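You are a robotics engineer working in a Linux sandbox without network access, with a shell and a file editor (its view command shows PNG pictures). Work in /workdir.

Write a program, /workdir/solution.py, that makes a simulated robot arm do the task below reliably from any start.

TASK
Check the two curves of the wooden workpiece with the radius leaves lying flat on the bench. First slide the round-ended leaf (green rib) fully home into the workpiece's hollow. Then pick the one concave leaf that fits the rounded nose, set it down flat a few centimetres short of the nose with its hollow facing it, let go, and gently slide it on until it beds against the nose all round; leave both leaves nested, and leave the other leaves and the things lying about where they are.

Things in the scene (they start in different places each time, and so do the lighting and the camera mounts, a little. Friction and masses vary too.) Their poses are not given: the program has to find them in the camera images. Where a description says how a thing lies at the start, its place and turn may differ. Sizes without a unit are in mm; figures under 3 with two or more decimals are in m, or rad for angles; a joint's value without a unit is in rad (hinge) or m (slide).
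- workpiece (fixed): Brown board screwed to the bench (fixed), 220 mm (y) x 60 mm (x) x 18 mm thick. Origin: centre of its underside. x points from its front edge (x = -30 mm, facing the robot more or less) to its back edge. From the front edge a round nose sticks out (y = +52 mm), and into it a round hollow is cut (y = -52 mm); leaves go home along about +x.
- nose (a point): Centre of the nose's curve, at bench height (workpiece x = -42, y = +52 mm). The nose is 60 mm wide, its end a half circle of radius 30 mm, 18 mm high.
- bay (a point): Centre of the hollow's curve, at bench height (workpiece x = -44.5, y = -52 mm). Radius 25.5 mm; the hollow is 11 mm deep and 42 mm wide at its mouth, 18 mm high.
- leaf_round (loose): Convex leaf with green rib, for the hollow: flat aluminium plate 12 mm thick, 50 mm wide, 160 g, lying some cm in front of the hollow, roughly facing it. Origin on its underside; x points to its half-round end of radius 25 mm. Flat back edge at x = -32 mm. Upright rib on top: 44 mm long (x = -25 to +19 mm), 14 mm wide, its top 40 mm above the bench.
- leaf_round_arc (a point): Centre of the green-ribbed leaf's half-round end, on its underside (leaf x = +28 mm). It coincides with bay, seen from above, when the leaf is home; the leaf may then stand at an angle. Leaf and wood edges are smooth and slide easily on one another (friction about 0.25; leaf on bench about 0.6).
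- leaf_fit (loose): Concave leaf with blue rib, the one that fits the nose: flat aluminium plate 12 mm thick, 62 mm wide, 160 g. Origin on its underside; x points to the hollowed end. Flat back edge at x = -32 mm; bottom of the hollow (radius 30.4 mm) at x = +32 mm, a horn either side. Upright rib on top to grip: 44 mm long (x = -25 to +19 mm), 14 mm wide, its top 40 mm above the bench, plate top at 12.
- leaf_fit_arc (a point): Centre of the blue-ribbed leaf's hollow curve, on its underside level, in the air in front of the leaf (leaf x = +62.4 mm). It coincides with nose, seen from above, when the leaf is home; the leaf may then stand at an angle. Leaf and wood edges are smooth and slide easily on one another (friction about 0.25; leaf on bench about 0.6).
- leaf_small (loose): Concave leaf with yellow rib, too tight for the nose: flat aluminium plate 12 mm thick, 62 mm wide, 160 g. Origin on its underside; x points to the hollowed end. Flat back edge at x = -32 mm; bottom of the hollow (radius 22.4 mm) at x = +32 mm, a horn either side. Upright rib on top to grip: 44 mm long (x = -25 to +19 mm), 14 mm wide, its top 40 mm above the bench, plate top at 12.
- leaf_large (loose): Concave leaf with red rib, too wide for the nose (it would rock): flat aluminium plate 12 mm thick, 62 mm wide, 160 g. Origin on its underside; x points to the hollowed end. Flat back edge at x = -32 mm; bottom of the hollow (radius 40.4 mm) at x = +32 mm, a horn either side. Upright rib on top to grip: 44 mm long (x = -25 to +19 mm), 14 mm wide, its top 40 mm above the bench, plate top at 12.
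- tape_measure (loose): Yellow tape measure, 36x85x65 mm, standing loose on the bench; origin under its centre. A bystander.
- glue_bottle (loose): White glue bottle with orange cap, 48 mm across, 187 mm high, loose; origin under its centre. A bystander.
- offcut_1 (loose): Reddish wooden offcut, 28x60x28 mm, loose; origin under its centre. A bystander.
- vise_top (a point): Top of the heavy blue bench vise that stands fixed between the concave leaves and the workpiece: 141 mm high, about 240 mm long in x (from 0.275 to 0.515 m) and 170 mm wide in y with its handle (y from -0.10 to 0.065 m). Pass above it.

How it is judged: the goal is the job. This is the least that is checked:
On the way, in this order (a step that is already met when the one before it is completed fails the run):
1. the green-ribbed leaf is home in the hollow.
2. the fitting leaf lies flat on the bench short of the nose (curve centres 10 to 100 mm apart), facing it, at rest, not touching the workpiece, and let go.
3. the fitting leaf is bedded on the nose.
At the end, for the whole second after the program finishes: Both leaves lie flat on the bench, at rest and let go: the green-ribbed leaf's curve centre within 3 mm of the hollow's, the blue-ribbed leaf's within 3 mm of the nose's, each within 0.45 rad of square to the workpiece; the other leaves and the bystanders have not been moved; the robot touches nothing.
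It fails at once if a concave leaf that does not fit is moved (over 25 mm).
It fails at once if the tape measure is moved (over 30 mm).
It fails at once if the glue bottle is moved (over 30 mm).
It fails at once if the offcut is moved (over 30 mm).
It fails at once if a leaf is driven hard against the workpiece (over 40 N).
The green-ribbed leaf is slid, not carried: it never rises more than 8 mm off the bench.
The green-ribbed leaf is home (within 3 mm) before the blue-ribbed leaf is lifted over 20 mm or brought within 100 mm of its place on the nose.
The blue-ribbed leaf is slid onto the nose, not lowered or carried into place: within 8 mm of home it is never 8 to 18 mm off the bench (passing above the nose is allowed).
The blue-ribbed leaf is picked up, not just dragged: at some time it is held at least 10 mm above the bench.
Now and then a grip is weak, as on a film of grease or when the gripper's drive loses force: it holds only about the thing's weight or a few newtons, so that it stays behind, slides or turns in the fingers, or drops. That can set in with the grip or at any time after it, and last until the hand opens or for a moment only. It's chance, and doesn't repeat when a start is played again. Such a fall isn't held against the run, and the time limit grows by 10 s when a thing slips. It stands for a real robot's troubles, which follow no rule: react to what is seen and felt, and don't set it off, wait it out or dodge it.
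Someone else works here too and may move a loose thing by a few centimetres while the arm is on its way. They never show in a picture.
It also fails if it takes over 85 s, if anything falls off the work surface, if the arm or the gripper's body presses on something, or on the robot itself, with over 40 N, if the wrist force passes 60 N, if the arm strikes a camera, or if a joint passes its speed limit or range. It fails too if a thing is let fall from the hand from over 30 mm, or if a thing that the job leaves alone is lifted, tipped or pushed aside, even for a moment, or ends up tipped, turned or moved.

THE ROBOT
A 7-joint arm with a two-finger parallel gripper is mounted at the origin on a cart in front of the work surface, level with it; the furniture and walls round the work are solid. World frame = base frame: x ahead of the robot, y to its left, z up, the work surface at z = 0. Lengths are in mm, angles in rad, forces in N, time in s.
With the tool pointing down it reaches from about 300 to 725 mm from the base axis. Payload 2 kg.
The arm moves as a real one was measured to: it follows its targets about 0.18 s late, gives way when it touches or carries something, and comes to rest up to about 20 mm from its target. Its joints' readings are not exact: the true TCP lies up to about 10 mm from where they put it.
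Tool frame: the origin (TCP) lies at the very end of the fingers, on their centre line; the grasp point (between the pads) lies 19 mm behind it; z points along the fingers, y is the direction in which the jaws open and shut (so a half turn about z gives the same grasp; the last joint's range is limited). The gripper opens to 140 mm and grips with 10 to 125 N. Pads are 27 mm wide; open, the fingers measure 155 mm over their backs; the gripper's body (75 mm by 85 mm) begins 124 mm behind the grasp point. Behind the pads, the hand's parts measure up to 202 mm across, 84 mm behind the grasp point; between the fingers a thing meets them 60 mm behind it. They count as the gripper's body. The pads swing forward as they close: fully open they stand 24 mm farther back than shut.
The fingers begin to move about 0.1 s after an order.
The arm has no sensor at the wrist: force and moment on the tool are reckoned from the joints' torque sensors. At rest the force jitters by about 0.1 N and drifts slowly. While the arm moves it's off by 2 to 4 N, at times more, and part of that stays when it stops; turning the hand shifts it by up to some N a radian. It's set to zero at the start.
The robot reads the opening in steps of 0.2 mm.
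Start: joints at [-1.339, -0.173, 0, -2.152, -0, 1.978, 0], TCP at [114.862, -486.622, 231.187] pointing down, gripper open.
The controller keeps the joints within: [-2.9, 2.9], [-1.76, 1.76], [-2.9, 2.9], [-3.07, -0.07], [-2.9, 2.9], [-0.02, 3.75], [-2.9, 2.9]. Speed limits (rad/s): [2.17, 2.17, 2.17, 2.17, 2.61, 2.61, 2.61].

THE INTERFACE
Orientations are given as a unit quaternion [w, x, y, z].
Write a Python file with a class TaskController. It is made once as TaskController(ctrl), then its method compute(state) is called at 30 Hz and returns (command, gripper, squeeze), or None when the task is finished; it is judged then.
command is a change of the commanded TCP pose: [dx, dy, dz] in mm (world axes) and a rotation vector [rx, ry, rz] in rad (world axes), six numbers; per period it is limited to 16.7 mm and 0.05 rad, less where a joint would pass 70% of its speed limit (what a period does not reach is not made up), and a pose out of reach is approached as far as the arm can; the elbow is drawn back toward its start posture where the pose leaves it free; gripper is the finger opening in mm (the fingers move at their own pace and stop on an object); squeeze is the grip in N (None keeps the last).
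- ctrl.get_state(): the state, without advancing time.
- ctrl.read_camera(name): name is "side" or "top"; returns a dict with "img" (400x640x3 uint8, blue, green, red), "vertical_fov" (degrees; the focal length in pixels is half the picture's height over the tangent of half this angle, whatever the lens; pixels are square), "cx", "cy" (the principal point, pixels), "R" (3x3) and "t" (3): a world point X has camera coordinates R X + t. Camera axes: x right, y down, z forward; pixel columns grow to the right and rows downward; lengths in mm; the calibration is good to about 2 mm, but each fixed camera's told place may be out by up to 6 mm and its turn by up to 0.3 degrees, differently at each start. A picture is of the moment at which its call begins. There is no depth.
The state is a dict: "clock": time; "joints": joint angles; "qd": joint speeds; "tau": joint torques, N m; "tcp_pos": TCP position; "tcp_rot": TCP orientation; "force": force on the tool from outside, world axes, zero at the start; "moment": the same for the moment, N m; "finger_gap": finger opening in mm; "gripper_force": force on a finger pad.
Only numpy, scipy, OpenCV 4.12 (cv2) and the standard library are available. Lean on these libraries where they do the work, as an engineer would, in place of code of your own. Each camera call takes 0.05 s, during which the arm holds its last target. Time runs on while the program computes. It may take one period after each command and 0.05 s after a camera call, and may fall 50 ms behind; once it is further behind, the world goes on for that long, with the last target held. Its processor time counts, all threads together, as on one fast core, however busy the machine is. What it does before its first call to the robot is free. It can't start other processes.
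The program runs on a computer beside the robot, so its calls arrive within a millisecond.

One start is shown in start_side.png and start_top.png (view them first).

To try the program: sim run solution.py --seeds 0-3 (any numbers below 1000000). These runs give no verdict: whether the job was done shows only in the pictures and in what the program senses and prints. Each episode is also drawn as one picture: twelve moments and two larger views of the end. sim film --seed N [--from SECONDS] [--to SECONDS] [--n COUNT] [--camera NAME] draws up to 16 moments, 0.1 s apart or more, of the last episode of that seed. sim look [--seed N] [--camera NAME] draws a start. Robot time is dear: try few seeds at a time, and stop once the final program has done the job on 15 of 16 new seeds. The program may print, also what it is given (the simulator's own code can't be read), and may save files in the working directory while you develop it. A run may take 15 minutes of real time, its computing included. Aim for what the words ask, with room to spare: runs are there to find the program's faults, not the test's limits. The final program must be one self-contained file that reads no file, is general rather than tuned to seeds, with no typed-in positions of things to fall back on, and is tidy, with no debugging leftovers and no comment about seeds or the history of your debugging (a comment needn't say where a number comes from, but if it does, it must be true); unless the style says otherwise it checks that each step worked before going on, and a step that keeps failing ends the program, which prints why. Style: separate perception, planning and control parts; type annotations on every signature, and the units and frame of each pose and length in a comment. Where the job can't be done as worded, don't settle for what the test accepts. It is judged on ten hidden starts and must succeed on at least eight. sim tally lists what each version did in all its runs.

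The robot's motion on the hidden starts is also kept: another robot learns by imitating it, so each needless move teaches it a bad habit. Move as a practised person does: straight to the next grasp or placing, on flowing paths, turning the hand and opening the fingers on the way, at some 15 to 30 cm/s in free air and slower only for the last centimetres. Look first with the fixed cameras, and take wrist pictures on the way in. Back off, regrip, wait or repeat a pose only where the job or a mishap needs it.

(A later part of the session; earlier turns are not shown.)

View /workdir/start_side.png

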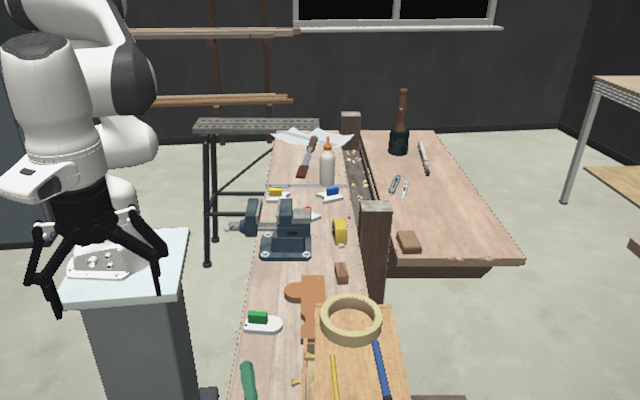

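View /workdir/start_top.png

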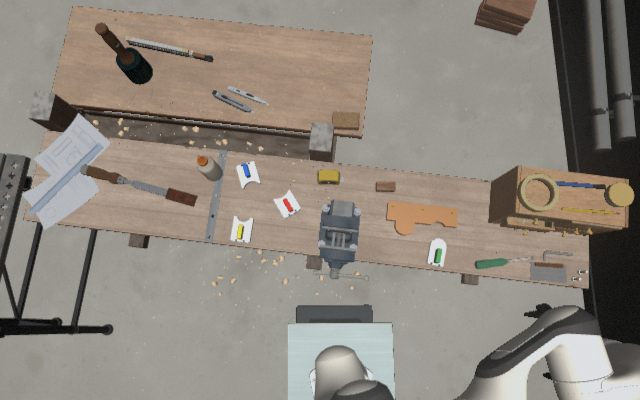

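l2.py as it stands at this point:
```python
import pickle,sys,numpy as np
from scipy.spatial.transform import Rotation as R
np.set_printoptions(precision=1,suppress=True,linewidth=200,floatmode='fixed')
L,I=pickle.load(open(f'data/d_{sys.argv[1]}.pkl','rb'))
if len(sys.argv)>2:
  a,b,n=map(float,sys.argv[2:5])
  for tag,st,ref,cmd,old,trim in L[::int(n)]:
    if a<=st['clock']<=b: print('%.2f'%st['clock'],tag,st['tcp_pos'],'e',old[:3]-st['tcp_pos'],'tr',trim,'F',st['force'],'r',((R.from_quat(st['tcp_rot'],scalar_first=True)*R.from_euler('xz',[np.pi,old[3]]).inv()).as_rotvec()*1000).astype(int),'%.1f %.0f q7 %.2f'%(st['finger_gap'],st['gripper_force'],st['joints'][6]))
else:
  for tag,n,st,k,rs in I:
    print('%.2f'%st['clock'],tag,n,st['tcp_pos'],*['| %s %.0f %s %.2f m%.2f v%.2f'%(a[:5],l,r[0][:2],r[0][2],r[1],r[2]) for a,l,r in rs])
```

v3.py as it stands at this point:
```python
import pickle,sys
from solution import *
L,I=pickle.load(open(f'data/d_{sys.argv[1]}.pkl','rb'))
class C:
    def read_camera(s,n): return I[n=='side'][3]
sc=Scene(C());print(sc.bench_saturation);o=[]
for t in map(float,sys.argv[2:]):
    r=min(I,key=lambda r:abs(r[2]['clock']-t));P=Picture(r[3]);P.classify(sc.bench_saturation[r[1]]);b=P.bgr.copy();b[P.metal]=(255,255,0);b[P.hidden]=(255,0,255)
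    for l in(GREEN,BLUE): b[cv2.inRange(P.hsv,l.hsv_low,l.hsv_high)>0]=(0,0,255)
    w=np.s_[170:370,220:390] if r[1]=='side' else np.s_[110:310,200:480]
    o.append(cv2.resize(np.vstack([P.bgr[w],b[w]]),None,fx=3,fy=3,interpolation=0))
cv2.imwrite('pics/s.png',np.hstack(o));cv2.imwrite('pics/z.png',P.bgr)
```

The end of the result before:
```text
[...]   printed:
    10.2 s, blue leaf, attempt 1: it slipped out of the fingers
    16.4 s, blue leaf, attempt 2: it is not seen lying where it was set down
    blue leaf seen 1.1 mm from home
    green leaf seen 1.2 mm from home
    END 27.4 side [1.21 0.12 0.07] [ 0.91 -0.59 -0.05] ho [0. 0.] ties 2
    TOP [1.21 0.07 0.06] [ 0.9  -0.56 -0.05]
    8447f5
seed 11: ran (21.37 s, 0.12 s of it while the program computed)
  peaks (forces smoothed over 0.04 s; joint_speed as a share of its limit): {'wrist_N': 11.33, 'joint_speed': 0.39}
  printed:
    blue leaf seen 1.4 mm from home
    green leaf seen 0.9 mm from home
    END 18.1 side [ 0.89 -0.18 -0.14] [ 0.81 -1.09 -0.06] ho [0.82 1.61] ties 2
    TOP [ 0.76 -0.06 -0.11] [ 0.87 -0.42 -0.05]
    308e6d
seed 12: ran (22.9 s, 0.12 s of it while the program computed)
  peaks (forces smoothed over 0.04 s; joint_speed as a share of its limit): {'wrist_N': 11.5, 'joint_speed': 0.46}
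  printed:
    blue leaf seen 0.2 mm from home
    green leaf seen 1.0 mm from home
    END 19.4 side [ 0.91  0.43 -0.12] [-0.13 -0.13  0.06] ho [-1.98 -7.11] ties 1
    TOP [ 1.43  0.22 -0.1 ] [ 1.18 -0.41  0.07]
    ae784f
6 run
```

```bash
cd /workdir; python3 l2.py 5fb989; python3 l2.py 8447f5; python3 l2.py 8447f5 9.3 12.5 3; python3 l2.py d3352d | sed -n '12,40p'; python3 v3.py 8447f5 .05 3.1 16.3; python3 - <<'E'
import pickle,cv2,numpy as np
L,I=pickle.load(open('data/d_5fb989.pkl','rb'));cv2.imwrite('pics/z.png',cv2.resize(np.hstack([I[0][3]['img'],I[1][3]['img']]),None,fx=1.5,fy=1.5))
E
```

View /workdir/pics/z.png

View /workdir/pics/s.png

```text
0.00  top [ 114.5 -485.1  229.5]
0.05  side [ 114.5 -485.0  229.5] | workp 0 [ 556.7 -229.4] -0.17 m1.00 v1.00 | green 0 [0.0 0.0] 0.00 m0.00 v0.00
0.00  top [ 114.5 -485.0  229.5]
0.05  side [ 114.5 -485.0  229.5] | workp 0 [ 562.8 -300.7] -0.40 m1.00 v1.00 | green 0 [ 431.7 -307.9] -0.26 m0.98 v1.00 | green 0 [ 430.7 -301.2] -0.28 m0.78 v0.95 | blue  0 [632.8 229.7] 1.15 m0.97 v1.00 | blue  0 [631.1 242.9] 1.15 m0.88 v0.97
0.62 nest/reach top [ 133.3 -476.0  219.5] | green 0 [ 431.7 -308.0] -0.26 m0.98 v1.00
0.94 nest/reach top [ 199.6 -441.1  193.9] | green 0 [ 431.7 -308.0] -0.26 m0.98 v1.00
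1.26 nest/reach top [ 263.6 -399.0  166.9] | green 0 [ 431.7 -307.9] -0.26 m0.98 v1.00
1.57 nest/reach side [ 331.3 -360.0  134.0] | green 0 [ 430.8 -301.2] -0.28 m0.79 v0.95
1.89 nest/reach side [ 392.1 -319.8   93.4] | green 0 [ 430.8 -301.3] -0.27 m0.82 v0.94
3.08 nest/grip/wait side [ 428.5 -308.1   22.3] | green 0 [ 432.8 -293.0] -0.32 m0.57 v0.94
4.99 nest/slide side [ 470.9 -329.2   23.2] | green 0 [0.0 0.0] 0.00 m0.00 v0.00
6.64 fetch/reach top [ 520.5 -178.8  170.5] | blue  0 [632.7 229.7] 1.15 m0.97 v1.00
6.96 fetch/reach top [539.2 -98.8 181.3] | blue  0 [632.8 229.7] 1.15 m0.97 v1.00
7.28 fetch/reach top [558.6 -15.0 186.0] | blue  0 [632.8 229.7] 1.15 m0.97 v1.00
7.59 fetch/reach side [582.0  64.8 181.5] | blue  0 [631.0 242.7] 1.15 m0.88 v0.97
7.91 fetch/reach side [603.0 143.7 169.5] | blue  0 [631.0 242.7] 1.15 m0.88 v0.97
8.22 fetch/reach side [618.5 208.0 124.2] | blue  0 [631.0 242.7] 1.15 m0.88 v0.97
9.07 fetch/reach/wait top [632.5 226.0  24.0] | green 0 [ 476.2 -322.1] -0.34 m0.98 v0.95
10.43 let_go/wait side [633.4 209.7 123.6] | blue  0 [629.6 245.3] 1.13 m0.88 v0.97
11.04 fetch/reach side [628.2 226.5  69.8] | blue  0 [629.6 245.3] 1.13 m0.87 v0.97
11.59 fetch/reach/wait top [632.2 227.9  23.1] | green 0 [ 476.2 -322.1] -0.34 m0.98 v0.94
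14.54 fetch/carry side [ 467.6 -167.3  186.4] | blue  165 [ 464.2 -146.1] -0.34 m0.54 v1.00
14.76 fetch/carry side [ 456.9 -185.6  146.2] | blue  125 [ 453.4 -165.2] -0.41 m0.53 v1.00
14.97 fetch/carry side [ 451.7 -199.7   85.9] | blue  64 [ 446.7 -179.8] -0.49 m0.53 v1.00
16.39 fetch/let_go/wait side [ 456.1 -197.9   20.2] | blue  0 [ 450.7 -182.7] -0.42 m0.48 v1.00
17.57 rise side [ 456.6 -196.5  102.2] | blue  0 [ 450.6 -182.4] -0.43 m0.63 v1.00
17.62 rise top [ 456.4 -196.4  102.4] | blue  0 [0.0 0.0] 0.00 m0.00 v0.00
19.51 find/find_from_top/follow top [467.0  36.5 184.9] | blue  0 [ 451.9 -190.6] -0.42 m0.98 v1.00
20.12 nest/reach top [468.0  -8.5 185.1] | blue  0 [ 451.9 -190.6] -0.42 m0.99 v1.00
20.44 nest/reach side [457.0 -94.4 183.9] | blue  0 [ 450.6 -182.4] -0.43 m0.62 v1.00
20.76 nest/reach side [ 448.4 -151.0  178.9] | blue  0 [ 450.6 -182.4] -0.43 m0.63 v1.00
21.07 nest/reach side [ 453.3 -183.7  119.9] | blue  0 [ 450.6 -182.4] -0.43 m0.63 v1.00
22.29 nest/grip/wait side [ 448.7 -189.2   20.0] | blue  0 [ 452.0 -177.2] -0.44 m0.54 v1.00
24.07 nest/slide side [ 483.4 -212.8   20.3] | blue  0 [ 486.4 -199.9] -0.44 m0.51 v0.90
25.49 rise side [ 483.3 -211.5  101.7] | blue  0 [ 487.9 -201.8] -0.45 m0.59 v0.88
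25.54 rise top [ 483.2 -211.6  102.0] | blue  0 [0.0 0.0] 0.00 m0.00 v0.00
27.43 confirm/find_from_top/follow top [470.0  34.2 183.7] | blue  0 [ 489.1 -210.0] -0.45 m0.98 v0.96
27.48 confirm/find_from_top/follow side [469.9  36.0 184.1] | green 0 [ 474.9 -315.2] -0.38 m0.26 v0.84
27.52 confirm/find_from_top/follow top [469.9  37.7 184.4] | green 0 [ 476.2 -322.1] -0.34 m0.98 v0.95
27.57 confirm/find_from_top/follow top [469.9  39.1 184.7] | blue  0 [ 489.1 -210.0] -0.45 m0.99 v0.96
27.62 confirm/find_from_top/follow top [469.9  39.9 184.9] | green 0 [ 476.2 -322.1] -0.34 m0.98 v0.94
9.39 fetch/grip/wait [632.4 224.8  19.8] e [-0.9  2.1  2.2] tr [2.0 0.2 0.9] F [ 5.0 -5.4  0.8] r [-3  4 -1] 25.0 0 q7 -0.72
9.49 fetch/grip/wait [633.6 225.0  20.7] e [-2.0  1.9  1.3] tr [2.0 0.2 0.9] F [ 2.7 -4.2 -1.2] r [-3  1 -3] 11.8 50 q7 -0.72
9.59 fetch/carry [633.0 225.3  20.2] e [0.0 0.0 0.0] tr [2.0 0.2 0.9] F [ 3.0 -4.1 -0.4] r [-4  2 -5] 11.8 50 q7 -0.72
9.69 fetch/carry [633.1 225.2  20.1] e [-0.1  0.1  0.0] tr [2.0 0.2 0.9] F [ 1.5 -3.5  2.5] r [-5  2 -6] 11.8 51 q7 -0.72
9.79 fetch/carry [633.2 224.9  19.8] e [-0.2  0.4  1.6] tr [1.9 0.2 1.0] F [ 2.3 -3.2 -0.0] r [-3  2 -8] 13.7 8 q7 -0.72
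9.89 fetch/carry [633.6 224.3  20.4] e [-0.6  1.0  6.1] tr [1.8 0.4 1.5] F [ 1.5 -3.3 -2.2] r [-1  3 -8] 13.7 8 q7 -0.73
9.99 fetch/carry [635.6 223.9  25.3] e [-2.8  0.9 12.7] tr [1.6 0.4 1.3] F [ 1.9 -3.5 -2.7] r [ 0 -2 -8] 13.7 7 q7 -0.73
10.09 fetch/carry [636.3 223.1  39.8] e [-4.2  0.2 15.7] tr [1.4 0.3 1.1] F [ 1.2 -2.3 -2.9] r [ 0 -3 -8] 13.7 5 q7 -0.74
10.19 let_go/wait [635.5 220.5  65.4] e [-4.9 -0.9 13.4] tr [1.4 0.3 1.1] F [ 3.0 -2.3 -2.0] r [-2 -1 -8] 0.2 0 q7 -0.75
10.29 let_go/wait [634.0 215.2  96.7] e [-6.5 -3.1  8.7] tr [1.4 0.3 1.1] F [ 3.0 -2.0  1.4] r [-2 -5 -8] 5.9 0 q7 -0.76
10.39 let_go/wait [633.5 210.7 119.6] e [-7.0 -0.7 -8.2] tr [1.4 0.3 1.1] F [ 2.7 -1.0  3.0] r [ -1 -13  -9] 30.7 0 q7 -0.77
10.54 fetch/reach [630.3 207.1 122.1] e [ -3.8   2.8 -10.7] tr [0.9 0.5 0.5] F [ 3.0 -1.5  0.2] r [-1 -8 -9] 37.9 0 q7 -0.78
10.64 fetch/reach [624.7 206.2 111.0] e [ 1.9  4.5 -1.1] tr [1.0 1.3 0.2] F [ 2.5 -2.7 -0.2] r [-7  7 -8] 43.8 0 q7 -0.78
10.74 fetch/reach [624.6 209.8 100.3] e [2.4 3.0 5.5] tr [1.5 2.1 0.6] F [ 3.3 -2.5 -0.2] r [-7 10 -2] 63.6 0 q7 -0.78
10.84 fetch/reach [626.8 215.6  92.3] e [1.1 2.0 3.1] tr [1.3 1.8 0.5] F [ 3.4 -3.2  1.6] r [-3  4  8] 64.0 0 q7 -0.78
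10.94 fetch/reach [627.7 221.6  83.5] e [ 1.3  2.5 -4.4] tr [1.2 1.6 0.4] F [ 2.5 -3.2  3.2] r [-1  1 16] 64.0 0 q7 -0.77
11.04 fetch/reach [628.2 226.5  69.8] e [ 1.7  2.2 -8.1] tr [ 1.4  2.0 -0.1] F [ 1.3 -3.1  1.7] r [-1  1 16] 64.0 0 q7 -0.76
11.19 fetch/reach [629.0 230.4  42.7] e [ 1.0 -1.0  0.6] tr [ 1.7  1.8 -0.4] F [ 3.8 -1.6 -1.1] r [-2  5 11] 64.0 0 q7 -0.75
11.29 fetch/reach [629.5 229.9  29.0] e [ 0.4 -0.5  7.0] tr [1.8 1.7 0.1] F [ 2.1 -2.4 -1.0] r [-2  8  9] 64.0 0 q7 -0.75
11.39 fetch/reach [630.8 227.9  23.0] e [-0.8  1.5  7.0] tr [1.8 1.8 0.8] F [ 2.7 -2.4 -1.7] r [-3  7  6] 64.0 0 q7 -0.75
11.49 fetch/reach [632.0 226.8  23.0] e [-2.0  2.6  2.5] tr [1.4 2.4 1.2] F [ 3.1 -3.0  0.1] r [-3  5  5] 64.0 0 q7 -0.75
11.59 fetch/grip/wait [632.2 227.9  23.1] e [-2.2  1.5  0.2] tr [1.0 2.7 1.3] F [ 3.3 -3.1 -0.2] r [-3  4  5] 64.0 0 q7 -0.75
11.74 fetch/grip/wait [630.7 230.5  22.3] e [-0.7 -1.1 -0.3] tr [1.0 2.7 1.3] F [ 3.2 -2.7 -0.2] r [-3  4  8] 64.0 0 q7 -0.75
11.84 fetch/grip/wait [630.1 230.7  21.5] e [-0.1 -1.3  0.5] tr [1.0 2.7 1.3] F [ 2.8 -2.5 -0.3] r [-3  5  8] 41.6 0 q7 -0.75
11.94 fetch/grip/wait [631.0 229.2  21.3] e [-1.0  0.2  0.7] tr [1.0 2.7 1.3] F [ 2.7 -2.5 -0.5] r [-3  3  5] 16.6 0 q7 -0.75
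12.04 fetch/grip/wait [631.8 228.5  22.0] e [-1.8  0.9 -0.0] tr [1.0 2.7 1.3] F [ 3.2 -2.1 -2.1] r [-2  2  2] 11.7 50 q7 -0.75
12.14 fetch/carry [631.4 228.4  21.7] e [ 0.0 -0.0  0.0] tr [1.0 2.7 1.3] F [ 3.3 -2.3  0.9] r [-3  2  2] 11.7 50 q7 -0.75
12.24 fetch/carry [631.4 228.4  21.6] e [0.0 0.0 0.1] tr [1.0 2.7 1.3] F [ 2.8 -2.0  2.4] r [-4  2  2] 11.7 50 q7 -0.75
12.34 fetch/carry [631.5 228.4  21.7] e [-0.0  0.0  2.3] tr [1.0 2.7 1.5] F [ 3.5 -1.9 -0.6] r [-3  2  0] 11.7 50 q7 -0.75
12.44 fetch/carry [632.0 228.1  22.7] e [-0.6  0.2  8.5] tr [1.0 2.6 1.8] F [ 3.2 -2.6 -2.9] r [-2  1 -1] 11.7 50 q7 -0.75
7.40 fetch/reach top [462.8 -27.6 182.5] | blue  0 [481.2 294.4] -2.94 m0.98 v0.97
7.72 fetch/reach top [462.9  25.1 182.3] | blue  0 [481.2 294.4] -2.94 m0.98 v0.97
8.03 fetch/reach top [461.9  75.1 182.7] | blue  0 [481.3 294.4] -2.93 m0.93 v0.77
8.35 fetch/reach side [465.6 127.2 175.5] | blue  0 [466.7 292.5] -2.94 m0.64 v1.00
8.67 fetch/reach side [468.4 179.4 166.0] | blue  0 [466.8 293.5] -2.94 m0.64 v1.00
8.98 fetch/reach side [473.9 231.6 143.8] | blue  0 [448.6 280.5] -2.96 m0.56 v1.00
9.30 fetch/reach side [477.4 283.1  86.2] | blue  0 [448.6 280.9] -2.96 m0.57 v1.00
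9.98 fetch/reach/wait top [482.7 289.4  23.5] | green 0 [ 440.4 -271.3] -0.11 m0.98 v0.96
14.07 fetch/carry side [ 392.8 -147.9  180.8] | blue  161 [ 407.5 -143.0] -0.08 m0.88 v0.82
15.72 fetch/let_go/wait side [ 371.5 -157.5   20.3] | blue  0 [ 384.3 -156.0] -0.21 m0.96 v0.81
17.10 nest/grip/wait side [ 393.2 -164.0   19.9] | blue  0 [ 384.0 -158.5] -0.21 m0.97 v0.73
18.72 nest/slide side [ 426.6 -165.7   20.3] | blue  0 [ 416.8 -159.3] -0.22 m0.94 v0.65
20.13 rise side [ 425.7 -165.6  102.1] | blue  0 [ 416.6 -158.7] -0.21 m0.94 v0.92
20.18 rise side [ 425.6 -165.6  102.4] | green 0 [ 429.3 -270.4] -0.12 m0.98 v0.92
20.23 rise top [ 426.0 -165.8  103.3] | blue  0 [0.0 0.0] 0.00 m0.00 v0.00
22.22 find_from_top/follow top [463.5  62.8 183.7] | blue  0 [ 428.3 -159.4] -0.21 m0.98 v0.96
22.27 find_from_top/follow top [463.8  64.7 184.1] | green 0 [ 440.4 -271.4] -0.11 m0.98 v0.96
{'top': 68, 'side': 63}
```

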